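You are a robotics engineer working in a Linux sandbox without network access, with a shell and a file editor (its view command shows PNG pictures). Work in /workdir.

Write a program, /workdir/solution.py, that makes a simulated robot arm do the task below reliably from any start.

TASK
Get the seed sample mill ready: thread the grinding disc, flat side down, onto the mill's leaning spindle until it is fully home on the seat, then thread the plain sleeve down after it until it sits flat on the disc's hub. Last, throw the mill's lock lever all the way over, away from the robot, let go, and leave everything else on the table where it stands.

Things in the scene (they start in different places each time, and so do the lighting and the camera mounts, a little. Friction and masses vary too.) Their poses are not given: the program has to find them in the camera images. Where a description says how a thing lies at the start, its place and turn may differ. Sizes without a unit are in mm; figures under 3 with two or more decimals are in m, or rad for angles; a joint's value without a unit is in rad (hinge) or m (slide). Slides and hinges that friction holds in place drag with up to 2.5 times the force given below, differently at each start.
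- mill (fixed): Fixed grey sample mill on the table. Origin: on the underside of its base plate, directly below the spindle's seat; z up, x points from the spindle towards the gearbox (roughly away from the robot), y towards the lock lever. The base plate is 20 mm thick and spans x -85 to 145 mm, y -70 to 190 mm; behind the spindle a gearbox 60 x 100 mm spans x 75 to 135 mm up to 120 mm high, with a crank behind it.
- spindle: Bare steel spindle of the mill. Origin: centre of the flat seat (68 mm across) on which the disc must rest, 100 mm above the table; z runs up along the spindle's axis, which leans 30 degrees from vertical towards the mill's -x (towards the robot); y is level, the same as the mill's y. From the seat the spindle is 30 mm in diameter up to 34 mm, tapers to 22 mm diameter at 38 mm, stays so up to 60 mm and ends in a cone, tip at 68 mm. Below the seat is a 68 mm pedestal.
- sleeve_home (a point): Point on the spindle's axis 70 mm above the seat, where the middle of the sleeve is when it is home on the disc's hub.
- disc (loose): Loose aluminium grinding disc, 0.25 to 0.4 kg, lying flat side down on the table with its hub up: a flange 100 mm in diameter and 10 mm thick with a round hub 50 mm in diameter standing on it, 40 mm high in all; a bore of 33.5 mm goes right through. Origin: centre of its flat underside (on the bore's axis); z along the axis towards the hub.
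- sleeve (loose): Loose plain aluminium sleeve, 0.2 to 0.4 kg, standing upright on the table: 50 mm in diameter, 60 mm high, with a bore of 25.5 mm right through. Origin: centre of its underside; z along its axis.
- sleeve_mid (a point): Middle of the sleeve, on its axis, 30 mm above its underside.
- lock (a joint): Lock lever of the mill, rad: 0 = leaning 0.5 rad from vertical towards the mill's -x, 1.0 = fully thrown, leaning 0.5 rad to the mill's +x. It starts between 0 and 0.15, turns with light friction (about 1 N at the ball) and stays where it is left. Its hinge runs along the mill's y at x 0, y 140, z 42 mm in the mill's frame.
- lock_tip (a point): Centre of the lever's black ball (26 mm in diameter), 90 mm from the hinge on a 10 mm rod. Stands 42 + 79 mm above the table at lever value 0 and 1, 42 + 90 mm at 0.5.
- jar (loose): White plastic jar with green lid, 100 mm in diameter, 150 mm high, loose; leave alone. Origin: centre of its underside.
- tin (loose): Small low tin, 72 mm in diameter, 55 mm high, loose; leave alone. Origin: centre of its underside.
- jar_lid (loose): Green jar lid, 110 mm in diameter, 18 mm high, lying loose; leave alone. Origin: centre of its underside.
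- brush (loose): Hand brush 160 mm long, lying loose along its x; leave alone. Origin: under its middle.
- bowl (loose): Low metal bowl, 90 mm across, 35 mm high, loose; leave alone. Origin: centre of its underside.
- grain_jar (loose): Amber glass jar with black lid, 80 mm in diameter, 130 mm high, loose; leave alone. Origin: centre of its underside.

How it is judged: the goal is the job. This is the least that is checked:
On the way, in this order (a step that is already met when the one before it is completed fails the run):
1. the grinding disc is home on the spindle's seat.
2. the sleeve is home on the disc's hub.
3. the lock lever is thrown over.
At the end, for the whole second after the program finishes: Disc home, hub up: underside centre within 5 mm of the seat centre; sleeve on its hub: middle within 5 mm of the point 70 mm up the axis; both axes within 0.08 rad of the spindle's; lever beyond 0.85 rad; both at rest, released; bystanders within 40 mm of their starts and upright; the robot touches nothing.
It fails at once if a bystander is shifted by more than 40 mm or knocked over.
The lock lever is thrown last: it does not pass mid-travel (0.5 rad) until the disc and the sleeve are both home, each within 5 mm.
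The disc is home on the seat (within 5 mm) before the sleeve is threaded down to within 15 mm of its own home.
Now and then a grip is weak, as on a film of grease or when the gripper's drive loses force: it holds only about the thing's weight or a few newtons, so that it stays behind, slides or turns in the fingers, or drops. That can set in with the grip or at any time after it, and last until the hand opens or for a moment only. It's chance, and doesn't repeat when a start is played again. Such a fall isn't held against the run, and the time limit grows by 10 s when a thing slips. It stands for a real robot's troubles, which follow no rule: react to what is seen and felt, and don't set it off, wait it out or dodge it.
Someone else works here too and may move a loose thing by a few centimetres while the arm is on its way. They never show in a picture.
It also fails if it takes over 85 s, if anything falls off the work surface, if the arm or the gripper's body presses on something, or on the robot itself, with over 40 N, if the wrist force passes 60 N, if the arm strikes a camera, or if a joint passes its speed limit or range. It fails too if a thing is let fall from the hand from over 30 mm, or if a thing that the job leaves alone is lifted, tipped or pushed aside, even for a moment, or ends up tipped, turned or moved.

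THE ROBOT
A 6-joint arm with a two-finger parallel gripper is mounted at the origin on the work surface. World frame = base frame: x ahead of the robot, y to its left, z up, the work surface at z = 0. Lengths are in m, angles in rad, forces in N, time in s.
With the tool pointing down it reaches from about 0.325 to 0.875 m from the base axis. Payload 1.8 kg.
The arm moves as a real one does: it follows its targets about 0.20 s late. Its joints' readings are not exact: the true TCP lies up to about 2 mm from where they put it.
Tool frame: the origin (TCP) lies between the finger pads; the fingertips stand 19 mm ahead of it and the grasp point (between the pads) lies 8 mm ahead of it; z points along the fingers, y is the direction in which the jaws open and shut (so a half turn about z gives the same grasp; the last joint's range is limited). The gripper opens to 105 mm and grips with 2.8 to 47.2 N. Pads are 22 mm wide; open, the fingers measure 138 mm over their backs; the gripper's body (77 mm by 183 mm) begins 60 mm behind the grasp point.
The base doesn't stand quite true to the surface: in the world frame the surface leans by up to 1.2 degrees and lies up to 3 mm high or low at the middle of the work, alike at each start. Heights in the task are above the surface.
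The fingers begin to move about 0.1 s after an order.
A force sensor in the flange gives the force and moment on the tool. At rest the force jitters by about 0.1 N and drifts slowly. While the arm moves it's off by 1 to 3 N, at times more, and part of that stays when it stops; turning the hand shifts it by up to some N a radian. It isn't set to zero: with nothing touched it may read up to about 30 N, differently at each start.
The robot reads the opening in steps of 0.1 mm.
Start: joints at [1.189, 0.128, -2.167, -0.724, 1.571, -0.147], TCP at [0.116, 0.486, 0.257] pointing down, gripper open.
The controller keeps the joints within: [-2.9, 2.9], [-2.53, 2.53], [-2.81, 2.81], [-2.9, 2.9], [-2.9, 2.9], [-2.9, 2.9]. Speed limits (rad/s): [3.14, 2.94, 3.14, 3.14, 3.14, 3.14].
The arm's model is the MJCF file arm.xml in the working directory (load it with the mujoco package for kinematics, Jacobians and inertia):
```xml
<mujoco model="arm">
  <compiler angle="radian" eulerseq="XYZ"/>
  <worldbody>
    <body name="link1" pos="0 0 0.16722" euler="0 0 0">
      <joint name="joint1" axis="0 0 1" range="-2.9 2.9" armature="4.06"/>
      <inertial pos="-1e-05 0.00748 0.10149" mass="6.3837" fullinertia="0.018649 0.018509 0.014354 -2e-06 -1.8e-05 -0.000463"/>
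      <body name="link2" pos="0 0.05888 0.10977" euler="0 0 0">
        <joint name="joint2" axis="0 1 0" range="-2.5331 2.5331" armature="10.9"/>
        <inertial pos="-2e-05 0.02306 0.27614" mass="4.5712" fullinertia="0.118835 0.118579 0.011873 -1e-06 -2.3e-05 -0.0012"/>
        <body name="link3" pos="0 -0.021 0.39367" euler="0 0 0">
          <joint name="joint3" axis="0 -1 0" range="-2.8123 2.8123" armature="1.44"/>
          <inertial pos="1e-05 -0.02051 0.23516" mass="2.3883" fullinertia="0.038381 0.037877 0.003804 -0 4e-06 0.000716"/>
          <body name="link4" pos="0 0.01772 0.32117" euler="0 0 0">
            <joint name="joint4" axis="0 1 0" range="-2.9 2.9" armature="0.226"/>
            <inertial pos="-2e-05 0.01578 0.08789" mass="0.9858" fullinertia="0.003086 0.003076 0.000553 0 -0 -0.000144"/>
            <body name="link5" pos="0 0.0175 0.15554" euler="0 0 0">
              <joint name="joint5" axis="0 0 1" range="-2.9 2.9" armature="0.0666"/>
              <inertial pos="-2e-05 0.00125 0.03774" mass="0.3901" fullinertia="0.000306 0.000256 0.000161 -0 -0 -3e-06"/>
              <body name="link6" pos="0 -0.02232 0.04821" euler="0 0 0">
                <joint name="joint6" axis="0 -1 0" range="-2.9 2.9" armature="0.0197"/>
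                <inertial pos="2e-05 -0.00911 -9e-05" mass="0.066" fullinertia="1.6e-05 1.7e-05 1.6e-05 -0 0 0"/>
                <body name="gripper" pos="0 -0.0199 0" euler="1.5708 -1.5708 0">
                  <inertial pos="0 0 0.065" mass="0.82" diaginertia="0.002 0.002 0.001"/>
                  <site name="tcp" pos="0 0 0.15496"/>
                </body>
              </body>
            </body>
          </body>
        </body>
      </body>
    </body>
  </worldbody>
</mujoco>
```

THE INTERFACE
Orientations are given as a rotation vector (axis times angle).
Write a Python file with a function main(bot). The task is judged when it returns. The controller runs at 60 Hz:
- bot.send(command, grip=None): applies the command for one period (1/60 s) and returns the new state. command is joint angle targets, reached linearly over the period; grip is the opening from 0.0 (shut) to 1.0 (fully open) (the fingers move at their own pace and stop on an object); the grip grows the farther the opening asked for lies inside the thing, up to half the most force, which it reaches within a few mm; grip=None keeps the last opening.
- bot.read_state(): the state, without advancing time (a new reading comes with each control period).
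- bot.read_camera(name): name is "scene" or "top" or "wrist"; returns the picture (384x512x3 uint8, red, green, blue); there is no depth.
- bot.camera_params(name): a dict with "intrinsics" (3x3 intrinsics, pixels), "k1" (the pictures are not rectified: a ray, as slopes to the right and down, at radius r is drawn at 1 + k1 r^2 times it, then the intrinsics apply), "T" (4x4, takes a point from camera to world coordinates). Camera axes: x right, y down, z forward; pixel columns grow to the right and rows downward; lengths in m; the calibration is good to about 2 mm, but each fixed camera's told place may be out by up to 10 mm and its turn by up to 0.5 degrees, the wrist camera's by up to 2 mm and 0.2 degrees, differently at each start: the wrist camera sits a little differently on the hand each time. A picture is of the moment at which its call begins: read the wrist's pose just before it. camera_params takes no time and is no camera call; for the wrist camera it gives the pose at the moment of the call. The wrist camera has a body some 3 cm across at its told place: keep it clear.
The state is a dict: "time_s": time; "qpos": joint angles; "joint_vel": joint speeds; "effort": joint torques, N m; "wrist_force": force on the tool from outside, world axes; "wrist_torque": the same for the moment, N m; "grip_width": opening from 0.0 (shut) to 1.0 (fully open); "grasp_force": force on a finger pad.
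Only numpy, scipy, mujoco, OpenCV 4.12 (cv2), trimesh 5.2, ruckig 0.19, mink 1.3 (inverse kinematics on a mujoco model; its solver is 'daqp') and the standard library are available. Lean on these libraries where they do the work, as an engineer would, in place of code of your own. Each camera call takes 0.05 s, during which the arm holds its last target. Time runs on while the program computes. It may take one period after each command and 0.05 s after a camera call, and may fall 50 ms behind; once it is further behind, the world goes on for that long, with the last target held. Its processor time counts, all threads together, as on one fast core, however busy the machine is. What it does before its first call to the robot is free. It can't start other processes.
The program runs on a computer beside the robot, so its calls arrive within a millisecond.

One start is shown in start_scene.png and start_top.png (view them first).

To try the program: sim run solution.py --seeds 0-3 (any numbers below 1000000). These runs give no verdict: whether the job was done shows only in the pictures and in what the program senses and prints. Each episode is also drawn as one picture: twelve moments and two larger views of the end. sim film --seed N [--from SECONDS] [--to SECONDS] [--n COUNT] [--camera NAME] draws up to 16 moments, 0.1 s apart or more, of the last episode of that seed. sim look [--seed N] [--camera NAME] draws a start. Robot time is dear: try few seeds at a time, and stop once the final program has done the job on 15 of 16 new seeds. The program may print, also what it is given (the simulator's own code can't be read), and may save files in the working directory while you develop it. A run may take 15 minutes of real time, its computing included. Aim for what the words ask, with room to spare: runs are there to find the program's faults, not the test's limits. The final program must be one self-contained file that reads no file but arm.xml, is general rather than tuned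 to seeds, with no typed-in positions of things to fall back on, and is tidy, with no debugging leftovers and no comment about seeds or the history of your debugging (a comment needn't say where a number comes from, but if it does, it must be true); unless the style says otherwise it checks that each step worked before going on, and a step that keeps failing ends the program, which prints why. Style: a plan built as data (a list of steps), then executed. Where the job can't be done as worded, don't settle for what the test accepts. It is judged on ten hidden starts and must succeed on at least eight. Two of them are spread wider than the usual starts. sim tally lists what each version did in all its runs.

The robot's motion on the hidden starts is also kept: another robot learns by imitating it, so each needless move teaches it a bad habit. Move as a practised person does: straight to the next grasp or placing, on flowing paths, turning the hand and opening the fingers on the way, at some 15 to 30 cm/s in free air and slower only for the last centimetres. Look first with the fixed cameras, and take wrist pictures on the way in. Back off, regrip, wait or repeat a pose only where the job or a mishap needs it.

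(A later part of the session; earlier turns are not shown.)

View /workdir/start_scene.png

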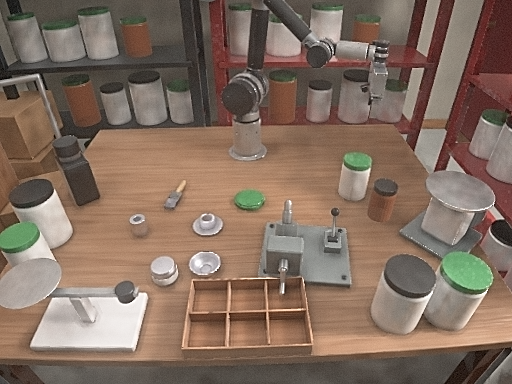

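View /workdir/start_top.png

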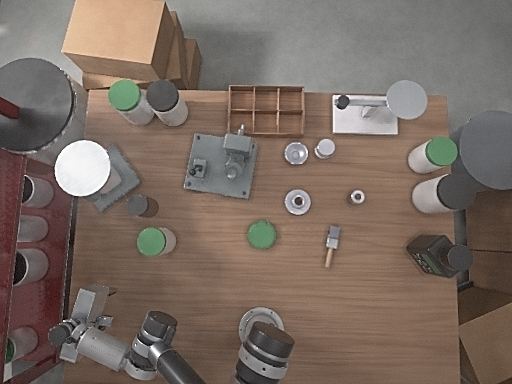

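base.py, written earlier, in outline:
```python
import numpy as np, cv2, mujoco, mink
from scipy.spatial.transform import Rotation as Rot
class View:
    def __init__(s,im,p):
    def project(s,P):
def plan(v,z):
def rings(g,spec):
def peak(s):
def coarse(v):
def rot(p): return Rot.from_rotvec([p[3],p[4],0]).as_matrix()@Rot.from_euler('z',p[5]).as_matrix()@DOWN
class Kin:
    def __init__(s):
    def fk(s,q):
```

```bash
cd /workdir; cat > /tmp/b.py <<'E'
import sys;sys.path.insert(0,'.')
from base import *
import pickle
np.set_printoptions(precision=2,suppress=True,linewidth=170)
K=Kin()
log,pics=pickle.load(open('data/ex_557.pkl','rb'))
for i,(q,g,s) in enumerate(log):
    if i%12==0 or (g and i%3==0 and i<620):
        print(i,'%.2f'%s['time_s'],K.fk(q)[:3,3]*1e3,(K.fk(s['qpos'])[:3,3]-K.fk(q)[:3,3])*1e3,g,'%.1f %.1f'%(s['grip_width']*105,s['grasp_force']),s['wrist_force'],s['wrist_torque'])
t=np.array([l[2]['time_s'] for l in log]);Q=np.array([l[0] for l in log]);A=np.array([l[2]['qpos'] for l in log])
tt=np.arange(t[0],t[-1],DT);idx=np.searchsorted(t,tt+1e-4)-1
for j in [0,1,2,5]:
    u=np.diff(Q[idx,j]);y=np.diff(np.interp(tt,t,A[:,j]));X=np.array([u[30-k:len(u)-k] for k in range(30)]).T
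    print(j,np.linalg.solve(X.T@X+1e-6*np.eye(30),X.T@y[30:]))
for p in pics:
    if p[1]=='wrist': print(p[0],(np.linalg.inv(K.fk(p[4]['qpos']))@p[3]['T'])[:3,3]*1e3)
E
python /tmp/b.py; python - <<'E'
import pickle,cv2,numpy as np
o=[]
for f in ['557','480']:
    log,pics=pickle.load(open(f'/workdir/data/ex_{f}.pkl','rb'))
    o.append(np.hstack([cv2.resize(pics[6][2][:330,40:380,::-1],(1020,990),interpolation=cv2.INTER_CUBIC),cv2.resize(pics[14][2][54:,:340,::-1],(1020,990),interpolation=cv2.INTER_CUBIC)]))
cv2.imwrite('/tmp/o.png',np.vstack(o))
E
```

View /tmp/o.png

```text
0 0.74 [116.1  485.79 256.58] [-0. -0. -0.] None 105.0 0.0 [  8.49  16.4  -27.45] [ 0.43 -0.53 -0.16]
12 0.94 [118.8  483.83 256.73] [-2.69  1.96 -0.15] None 105.0 0.0 [  8.32  15.99 -27.25] [ 0.43 -0.51 -0.18]
24 1.14 [132.79 473.63 257.51] [-13.94  12.08   1.46] None 105.0 0.0 [  8.13  17.43 -27.27] [ 0.46 -0.49 -0.18]
36 1.34 [162.82 451.75 259.18] [-27.5   21.28  -0.22] None 105.0 0.0 [  7.6   17.21 -28.81] [ 0.43 -0.47 -0.15]
48 1.54 [208.82 418.23 261.74] [-42.03  32.    -1.3 ] None 105.0 0.0 [  8.37  17.76 -27.49] [ 0.41 -0.46 -0.16]
60 1.74 [267.21 375.69 264.99] [-54.05  41.54  -1.49] None 105.0 0.0 [ 10.45  16.69 -26.96] [ 0.38 -0.45 -0.15]
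72 1.94 [332.05 328.44 268.6 ] [-60.66  47.18  -1.29] None 105.0 0.0 [ 13.33  15.14 -27.56] [ 0.32 -0.43 -0.13]
84 2.14 [396.29 281.63 272.17] [-61.41  47.17   1.81] None 105.0 0.0 [ 11.43  15.73 -25.6 ] [ 0.25 -0.37 -0.11]
96 2.39 [452.98 240.32 275.32] [-52.9   35.55  -1.49] None 105.0 0.0 [ 12.82  12.09 -27.33] [ 0.19 -0.32 -0.11]
108 2.64 [496.49 208.62 277.74] [-34.13  21.54   0.01] None 105.0 0.0 [ 14.94  11.13 -26.28] [ 0.12 -0.29 -0.08]
120 2.84 [523.73 188.77 279.26] [-28.57  16.79  -0.12] None 105.0 0.0 [ 14.39  10.4  -25.89] [ 0.12 -0.2  -0.06]
132 3.04 [535.37 180.29 279.91] [-13.81   8.56  -0.09] None 105.0 0.0 [ 14.98  10.21 -24.79] [ 0.11 -0.22 -0.05]
144 3.24 [537.04 179.07 280.  ] [-3.41  1.81 -0.62] None 105.0 0.0 [ 15.18   9.64 -25.51] [ 0.07 -0.18 -0.06]
156 3.44 [537.04 179.07 280.  ] [-0.63  0.34  0.25] None 105.0 0.0 [ 14.6    9.92 -25.73] [ 0.08 -0.14 -0.06]
168 3.64 [537.04 179.07 280.  ] [-0.2   0.19  0.25] None 105.0 0.0 [ 14.43   9.86 -26.04] [ 0.09 -0.15 -0.06]
180 3.89 [536.96 178.74 279.86] [0.03 0.38 0.18] None 105.0 0.0 [ 14.55  10.04 -25.99] [ 0.06 -0.16 -0.04]
192 4.09 [535.6  173.31 277.57] [1.8  5.05 2.65] None 105.0 0.0 [ 14.66  10.26 -25.8 ] [ 0.11 -0.16 -0.06]
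204 4.34 [531.62 157.34 270.86] [ 5.37 11.94  5.68] None 105.0 0.0 [ 14.71   9.35 -26.3 ] [ 0.07 -0.17 -0.05]
216 4.54 [524.62 129.24 259.04] [ 6.99 25.07  8.04] None 105.0 0.0 [ 15.98  11.1  -26.26] [ 0.11 -0.23 -0.07]
228 4.79 [514.95  90.45 242.72] [ 7.6  28.39 11.85] None 105.0 0.0 [ 14.92   8.93 -26.45] [ 0.05 -0.21 -0.07]
240 4.99 [503.52  44.59 223.44] [10.96 41.61 17.88] None 105.0 0.0 [ 16.98   9.26 -25.77] [ 0.1  -0.25 -0.06]
252 5.19 [491.54  -3.46 203.23] [12.54 45.16 23.56] None 105.0 0.0 [ 14.87   6.44 -26.58] [ 0.03 -0.28 -0.07]
264 5.39 [480.33 -48.45 184.3 ] [12.3  42.78 23.44] None 105.0 0.0 [ 14.76   8.86 -27.64] [ 0.   -0.31 -0.1 ]
276 5.64 [471.05 -85.66 168.65] [ 8.05 26.39 15.98] None 105.0 0.0 [ 14.15   6.41 -26.96] [-0.05 -0.3  -0.08]
288 5.84 [ 464.54 -111.77  157.67] [ 7.42 24.34 14.95] None 105.0 0.0 [ 16.15   6.18 -27.26] [ 0.02 -0.37 -0.09]
300 6.04 [ 461.05 -125.77  151.78] [ 3.92 14.33  7.62] None 105.0 0.0 [ 15.94   6.08 -26.69] [-0.03 -0.38 -0.07]
312 6.24 [ 460.03 -129.88  150.05] [0.34 5.44 1.53] None 105.0 0.0 [ 14.57   6.24 -27.33] [-0.03 -0.39 -0.1 ]
324 6.44 [ 460. -130.  150.] [-1.06  1.46 -0.43] None 105.0 0.0 [ 15.06   6.54 -27.38] [-0.03 -0.42 -0.11]
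336 6.64 [ 460. -130.  150.] [-1.28  0.9  -0.74] None 105.0 0.0 [ 15.31   6.39 -26.97] [-0.   -0.4  -0.09]
348 6.89 [ 460.   -130.    149.99] [-1.39  0.74 -0.96] None 105.0 0.0 [ 15.2    6.46 -26.84] [-0.   -0.39 -0.09]
360 7.09 [ 460.  -130.   140.5] [0.03 0.03 9.11] None 105.0 0.0 [ 14.47   6.77 -27.06] [-0.01 -0.39 -0.09]
372 7.29 [ 460.   -130.    109.57] [ 4.74 -2.12 31.78] None 105.0 0.0 [ 14.44   5.9  -26.83] [-0.02 -0.39 -0.07]
384 7.49 [ 460.   -130.     81.21] [ 5.42 -2.43 30.25] None 105.0 0.0 [ 14.9    6.76 -25.73] [ 0.   -0.39 -0.08]
396 7.69 [ 460. -130.   75.] [ 3.76 -1.68  8.42] None 105.0 0.0 [ 14.68   6.51 -27.15] [-0.02 -0.39 -0.09]
408 7.89 [ 460. -130.   75.] [ 1.88 -0.81  1.54] None 105.0 0.0 [ 15.57   6.17 -26.83] [-0.01 -0.41 -0.1 ]
420 8.14 [ 460. -130.   75.] [ 1.12 -0.47  1.68] None 105.0 0.0 [ 15.35   6.05 -26.69] [-0.02 -0.41 -0.1 ]
432 8.34 [ 460.   -130.     70.31] [ 0.43 -0.15  4.91] None 105.0 0.0 [ 14.96   5.84 -26.21] [-0.02 -0.39 -0.08]
444 8.54 [ 460.   -130.     55.06] [ 0.45 -0.16 14.33] None 105.0 0.0 [ 15.37   6.28 -26.83] [-0.01 -0.39 -0.07]
456 8.74 [ 460.   -130.     41.06] [-1.76  0.85 11.75] None 105.0 0.0 [ 15.98   6.1  -26.74] [-0.01 -0.41 -0.09]
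468 8.94 [ 460. -130.   38.] [-3.65  1.71  1.07] None 105.0 0.0 [ 14.41   5.72 -27.58] [-0.03 -0.4  -0.09]
480 9.14 [ 460. -130.   38.] [-0.93  0.47  0.02] None 105.0 0.0 [ 15.01   6.25 -26.93] [-0.01 -0.39 -0.08]
492 9.39 [ 460. -130.   38.] [ 0.12 -0.01  0.68] 0.44 105.0 0.0 [ 14.69   6.4  -27.11] [-0.   -0.36 -0.09]
495 9.44 [ 460. -130.   38.] [ 0.19 -0.04  0.72] 0.44 105.0 0.0 [ 14.69   6.3  -26.84] [-0.03 -0.37 -0.08]
498 9.49 [ 460. -130.   38.] [ 0.18 -0.04  0.58] 0.44 104.3 0.0 [ 14.74   6.13 -27.26] [-0.02 -0.39 -0.09]
501 9.54 [ 460. -130.   38.] [0.07 0.01 0.29] 0.44 98.5 0.0 [ 15.1    6.15 -27.65] [-0.01 -0.39 -0.11]
504 9.59 [ 460. -130.   38.] [-0.03  0.06  0.04] 0.44 90.3 0.0 [ 15.14   6.06 -27.11] [-0.01 -0.39 -0.09]
507 9.64 [ 460. -130.   38.] [-0.09  0.08 -0.1 ] 0.44 81.3 0.0 [ 15.25   5.81 -27.2 ] [-0.02 -0.4  -0.1 ]
510 9.69 [ 460. -130.   38.] [-0.1   0.09 -0.16] 0.44 71.9 0.0 [ 15.03   6.18 -27.21] [-0.03 -0.39 -0.1 ]
513 9.74 [ 460. -130.   38.] [-0.08  0.08 -0.15] 0.44 62.5 0.0 [ 14.53   6.   -27.14] [-0.03 -0.41 -0.08]
516 9.79 [ 460. -130.   38.] [-0.07  0.07 -0.15] 0.44 53.2 0.0 [ 14.8    6.07 -27.22] [-0.04 -0.39 -0.09]
519 9.84 [ 460. -130.   38.] [-0.17 -0.16 -0.15] 0.44 49.2 23.6 [ 15.03   6.21 -27.03] [ 0.08 -0.39 -0.09]
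522 9.89 [ 460. -130.   38.] [-0.18 -0.21 -0.15] 0.44 49.2 23.6 [ 15.07   6.7  -27.19] [ 0.16 -0.44 -0.09]
525 9.94 [ 460. -130.   38.] [-0.19 -0.25 -0.15] 0.44 49.2 23.6 [ 15.47   6.98 -27.26] [ 0.15 -0.44 -0.1 ]
528 9.99 [ 460. -130.   38.] [-0.19 -0.27 -0.15] 0.44 49.2 23.6 [ 15.3   6.9 -27.1] [ 0.16 -0.44 -0.09]
531 10.04 [ 460. -130.   38.] [-0.19 -0.27 -0.15] 0.44 49.2 23.6 [ 15.15   6.8  -27.02] [ 0.15 -0.45 -0.1 ]
534 10.09 [ 460. -130.   38.] [-0.19 -0.27 -0.15] 0.44 49.2 23.6 [ 15.21   6.78 -26.98] [ 0.15 -0.44 -0.09]
537 10.14 [ 460. -130.   38.] [-0.2  -0.27 -0.15] 0.44 49.2 23.6 [ 15.13   6.9  -27.05] [ 0.15 -0.45 -0.1 ]
540 10.19 [ 460. -130.   38.] [-0.2  -0.27 -0.15] 0.44 49.2 23.6 [ 15.56   7.01 -26.97] [ 0.17 -0.45 -0.09]
543 10.24 [ 460. -130.   38.] [-0.2  -0.27 -0.15] 0.44 49.2 23.6 [ 15.41   6.75 -26.93] [ 0.16 -0.45 -0.1 ]
546 10.29 [ 460. -130.   38.] [-0.2  -0.27 -0.15] 0.44 49.2 23.6 [ 15.34   6.63 -27.14] [ 0.17 -0.45 -0.09]
549 10.34 [ 460. -130.   38.] [-0.2  -0.27 -0.15] 0.44 49.2 23.6 [ 15.37   6.81 -27.15] [ 0.16 -0.45 -0.1 ]
552 10.39 [ 460. -130.   38.] [-0.2  -0.27 -0.15] 0.3 49.2 23.6 [ 15.39   6.89 -27.44] [ 0.15 -0.44 -0.09]
555 10.44 [ 460. -130.   38.] [-0.2  -0.27 -0.15] 0.3 49.2 23.6 [ 15.31   6.95 -26.94] [ 0.16 -0.45 -0.1 ]
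558 10.49 [ 460. -130.   38.] [-0.2  -0.28 -0.15] 0.3 49.2 23.6 [ 15.2    6.65 -27.22] [ 0.17 -0.45 -0.09]
561 10.54 [ 460. -130.   38.] [-0.2  -0.27 -0.15] 0.3 49.2 23.6 [ 15.42   6.89 -27.1 ] [ 0.16 -0.46 -0.09]
564 10.59 [ 460. -130.   38.] [-0.2  -0.27 -0.15] 0.3 49.2 23.6 [ 15.52   6.91 -27.01] [ 0.16 -0.46 -0.09]
567 10.64 [ 460. -130.   38.] [-0.2  -0.27 -0.15] 0.3 49.2 23.6 [ 15.16   6.73 -27.23] [ 0.16 -0.46 -0.1 ]
570 10.69 [ 460. -130.   38.] [-0.2  -0.27 -0.15] 0.3 49.2 23.6 [ 15.26   6.93 -26.97] [ 0.16 -0.45 -0.1 ]
573 10.74 [ 460. -130.   38.] [-0.2  -0.27 -0.15] 0.3 49.2 23.6 [ 15.36   6.7  -27.1 ] [ 0.15 -0.44 -0.08]
576 10.79 [ 460. -130.   38.] [-0.19 -0.27 -0.15] 0.3 49.2 23.6 [ 15.27   6.78 -27.21] [ 0.15 -0.45 -0.1 ]
579 10.84 [ 460. -130.   38.] [-0.2  -0.27 -0.15] 0.3 49.2 23.6 [ 15.45   6.87 -27.13] [ 0.15 -0.44 -0.08]
582 10.89 [ 460. -130.   38.] [-0.2  -0.27 -0.15] 0.3 49.2 23.6 [ 15.3    6.76 -26.84] [ 0.16 -0.45 -0.08]
585 10.94 [ 460. -130.   38.] [-0.2  -0.27 -0.15] 0.3 49.2 23.6 [ 15.43   6.74 -27.06] [ 0.15 -0.43 -0.08]
588 10.99 [ 460. -130.   38.] [-0.2  -0.27 -0.15] 0.0 49.2 23.6 [ 15.18   7.04 -27.21] [ 0.14 -0.44 -0.09]
600 11.19 [ 460. -130.   38.] [-0.2  -0.27 -0.15] 0.0 49.2 23.6 [ 15.28   6.9  -27.03] [ 0.16 -0.46 -0.09]
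612 11.39 [ 460. -130.   38.] [-0.2  -0.28 -0.15] 0.0 49.2 23.6 [ 15.34   6.75 -26.94] [ 0.17 -0.44 -0.09]
624 11.64 [ 460. -130.   38.] [-0.2  -0.27 -0.15] None 49.2 23.6 [ 15.1    6.73 -26.97] [ 0.16 -0.45 -0.09]
636 11.84 [ 460.   -130.     46.02] [-0.2  -0.28 -8.17] None 49.2 23.6 [ 15.23   6.72 -27.14] [ 0.15 -0.45 -0.08]
648 12.04 [ 460.   -130.     80.02] [ -0.23  -0.3  -34.74] None 48.5 23.6 [ 15.     5.77 -33.11] [-0.03 -0.43 -0.09]
660 12.24 [ 460.   -130.    133.74] [  2.38  -1.49 -52.22] None 48.5 23.6 [ 15.56   6.84 -32.39] [-0.03 -0.45 -0.1 ]
672 12.44 [ 460.   -130.    185.47] [ -0.34  -0.24 -53.27] None 48.5 23.6 [ 13.4    7.11 -30.78] [-0.01 -0.4  -0.08]
684 12.64 [ 460.   -130.    214.91] [  0.81  -0.76 -31.6 ] None 48.5 23.6 [ 14.38   6.76 -30.33] [-0.02 -0.41 -0.09]
696 12.84 [ 460. -130.  220.] [ 0.38 -0.56 -8.18] None 48.5 23.6 [ 14.44   6.13 -30.45] [-0.03 -0.4  -0.09]
708 13.04 [ 460. -130.  220.] [-0.46 -0.18 -2.66] None 48.5 23.6 [ 15.4    5.91 -31.22] [-0.02 -0.41 -0.09]
720 13.29 [ 460. -130.  220.] [-0.35 -0.23 -1.23] None 48.5 23.6 [ 15.04   5.88 -31.81] [-0.05 -0.4  -0.09]
732 13.49 [ 460.33 -128.23  219.96] [-0.53 -2.07 -0.3 ] None 48.5 23.6 [ 14.44   6.25 -31.54] [-0.   -0.38 -0.09]
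744 13.69 [ 461.92 -119.58  219.74] [  0.47 -10.81   2.61] None 48.5 23.6 [ 15.75   6.37 -30.52] [-0.05 -0.45 -0.07]
756 13.89 [ 465.06 -102.56  219.31] [ -1.51 -20.31   4.62] None 48.5 23.6 [ 14.81   5.48 -31.32] [-0.03 -0.25 -0.07]
768 14.09 [469.36 -79.27 218.72] [ -1.62 -26.97   7.66] None 48.5 23.6 [ 13.95   6.3  -28.87] [-0.01 -0.07 -0.06]
780 14.29 [474.03 -53.95 218.08] [ -1.42 -29.56   7.44] None 48.5 23.6 [ 15.34   7.   -28.6 ] [ 0.01  0.13 -0.03]
792 14.49 [478.18 -31.45 217.52] [ -0.61 -27.39   6.83] None 48.5 23.6 [ 14.95   7.59 -27.82] [0.06 0.34 0.01]
804 14.74 [481.08 -15.76 217.12] [  0.33 -18.56   4.43] None 48.5 23.6 [ 14.48   6.83 -27.86] [0.06 0.59 0.01]
816 14.94 [482.42  -8.48 216.94] [  1.56 -11.84   4.76] None 48.5 23.6 [ 13.95   7.25 -27.07] [0.1  0.69 0.05]
828 15.14 [482.63  -7.38 216.91] [ 2.22 -5.49  3.63] None 48.5 23.6 [ 13.72   7.86 -26.76] [0.06 0.74 0.03]
840 15.34 [482.63  -7.38 216.91] [ 1.02 -1.84  2.07] None 48.5 23.6 [ 14.28   7.65 -27.05] [0.06 0.76 0.05]
852 15.54 [482.63  -7.38 216.91] [ 0.4  -0.43  0.92] None 48.5 23.6 [ 14.4    7.46 -26.69] [0.06 0.76 0.01]
864 15.79 [482.73  -5.25 216.91] [ 0.   -2.15  0.23] None 48.5 23.6 [ 15.18   7.91 -26.85] [0.07 0.74 0.03]
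876 15.99 [483.86  17.27 216.91] [ -1.32 -19.97  -0.17] None 48.5 23.6 [ 14.13   6.98 -26.32] [-0.    0.75 -0.  ]
888 16.19 [485.28  45.57 216.91] [ -4.09 -25.38  -1.36] None 48.5 23.6 [ 14.92   7.32 -27.58] [0.07 0.81 0.01]
900 16.39 [485.62  52.55 216.91] [-2.81 -7.84  0.37] None 48.5 23.6 [ 13.74   7.44 -26.54] [0.12 0.74 0.08]
912 16.59 [485.62  52.55 216.91] [-0.96 -0.68  0.15] None 48.5 23.6 [ 14.34   7.76 -27.05] [0.09 0.75 0.05]
924 16.84 [485.63  52.55 216.91] [-0.21 -0.35  0.03] None 48.5 23.6 [ 14.6    7.93 -27.06] [0.07 0.75 0.05]
936 17.04 [486.13  62.67 216.91] [-0.53 -9.67 -0.05] None 48.5 23.6 [ 14.2    6.99 -26.17] [0.02 0.73 0.02]
948 17.24 [487.78  95.62 216.91] [ -1.33 -29.51  -0.5 ] None 48.5 23.6 [ 14.52   6.29 -26.51] [-0.04  0.76  0.  ]
960 17.44 [489.29 125.83 216.91] [ -1.33 -28.56  -1.68] None 48.5 23.6 [ 14.25   7.08 -28.37] [0.05 0.75 0.03]
972 17.64 [489.62 132.45 216.91] [-0.83 -8.18 -2.68] None 48.5 23.6 [ 15.35   9.16 -27.5 ] [0.15 0.73 0.08]
984 17.84 [489.62 132.45 216.91] [-0.53 -0.93 -2.77] None 48.5 23.6 [ 14.51   8.36 -26.89] [0.08 0.76 0.04]
0 [ 0.01 -0.01 -0.    0.01  0.04  0.05  0.07  0.09  0.08  0.08  0.08  0.07  0.06  0.06  0.05  0.04  0.04  0.03  0.02  0.02  0.02  0.01  0.01  0.01  0.01  0.01  0.   -0.
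  0.    0.01]
1 [-0.05  0.02  0.02 -0.02  0.03  0.06  0.03  0.08  0.1   0.07  0.1   0.11  0.06  0.08  0.09  0.04  0.04  0.06  0.01  0.01  0.03 -0.01 -0.01  0.02 -0.02 -0.01  0.02 -0.01
 -0.01  0.04]
2 [-0.01  0.02  0.02  0.   -0.    0.06  0.06  0.07  0.09  0.07  0.07  0.08  0.06  0.05  0.06  0.03  0.03  0.04  0.02  0.02  0.03  0.01  0.01  0.03  0.    0.01  0.02 -0.
 -0.    0.05]
5 [ 0.01  0.01  0.01  0.02  0.06  0.08  0.06  0.08  0.08  0.06  0.07  0.07  0.04  0.05  0.05  0.03  0.03  0.03  0.02  0.02  0.02  0.01  0.01  0.02  0.    0.    0.02 -0.
  0.    0.04]
mill_mv [  82.56   11.6  -134.92]
mill_mv [  82.56   11.6  -134.92]
mill [  82.56   11.6  -134.92]
disc_mv [  82.56   11.6  -134.92]
disc_mv [  82.56   11.6  -134.92]
disc_mv [  82.56   11.6  -134.92]
disc [  82.56   11.6  -134.92]
disc [  82.56   11.6  -134.92]
disc [  82.56   11.6  -134.92]
held [  82.56   11.6  -134.92]
held [  82.56   11.6  -134.92]
app_mv [  82.56   11.6  -134.92]
app [  82.56   11.6  -134.92]
app [  82.56   11.6  -134.92]
app [  82.56   11.6  -134.92]
```

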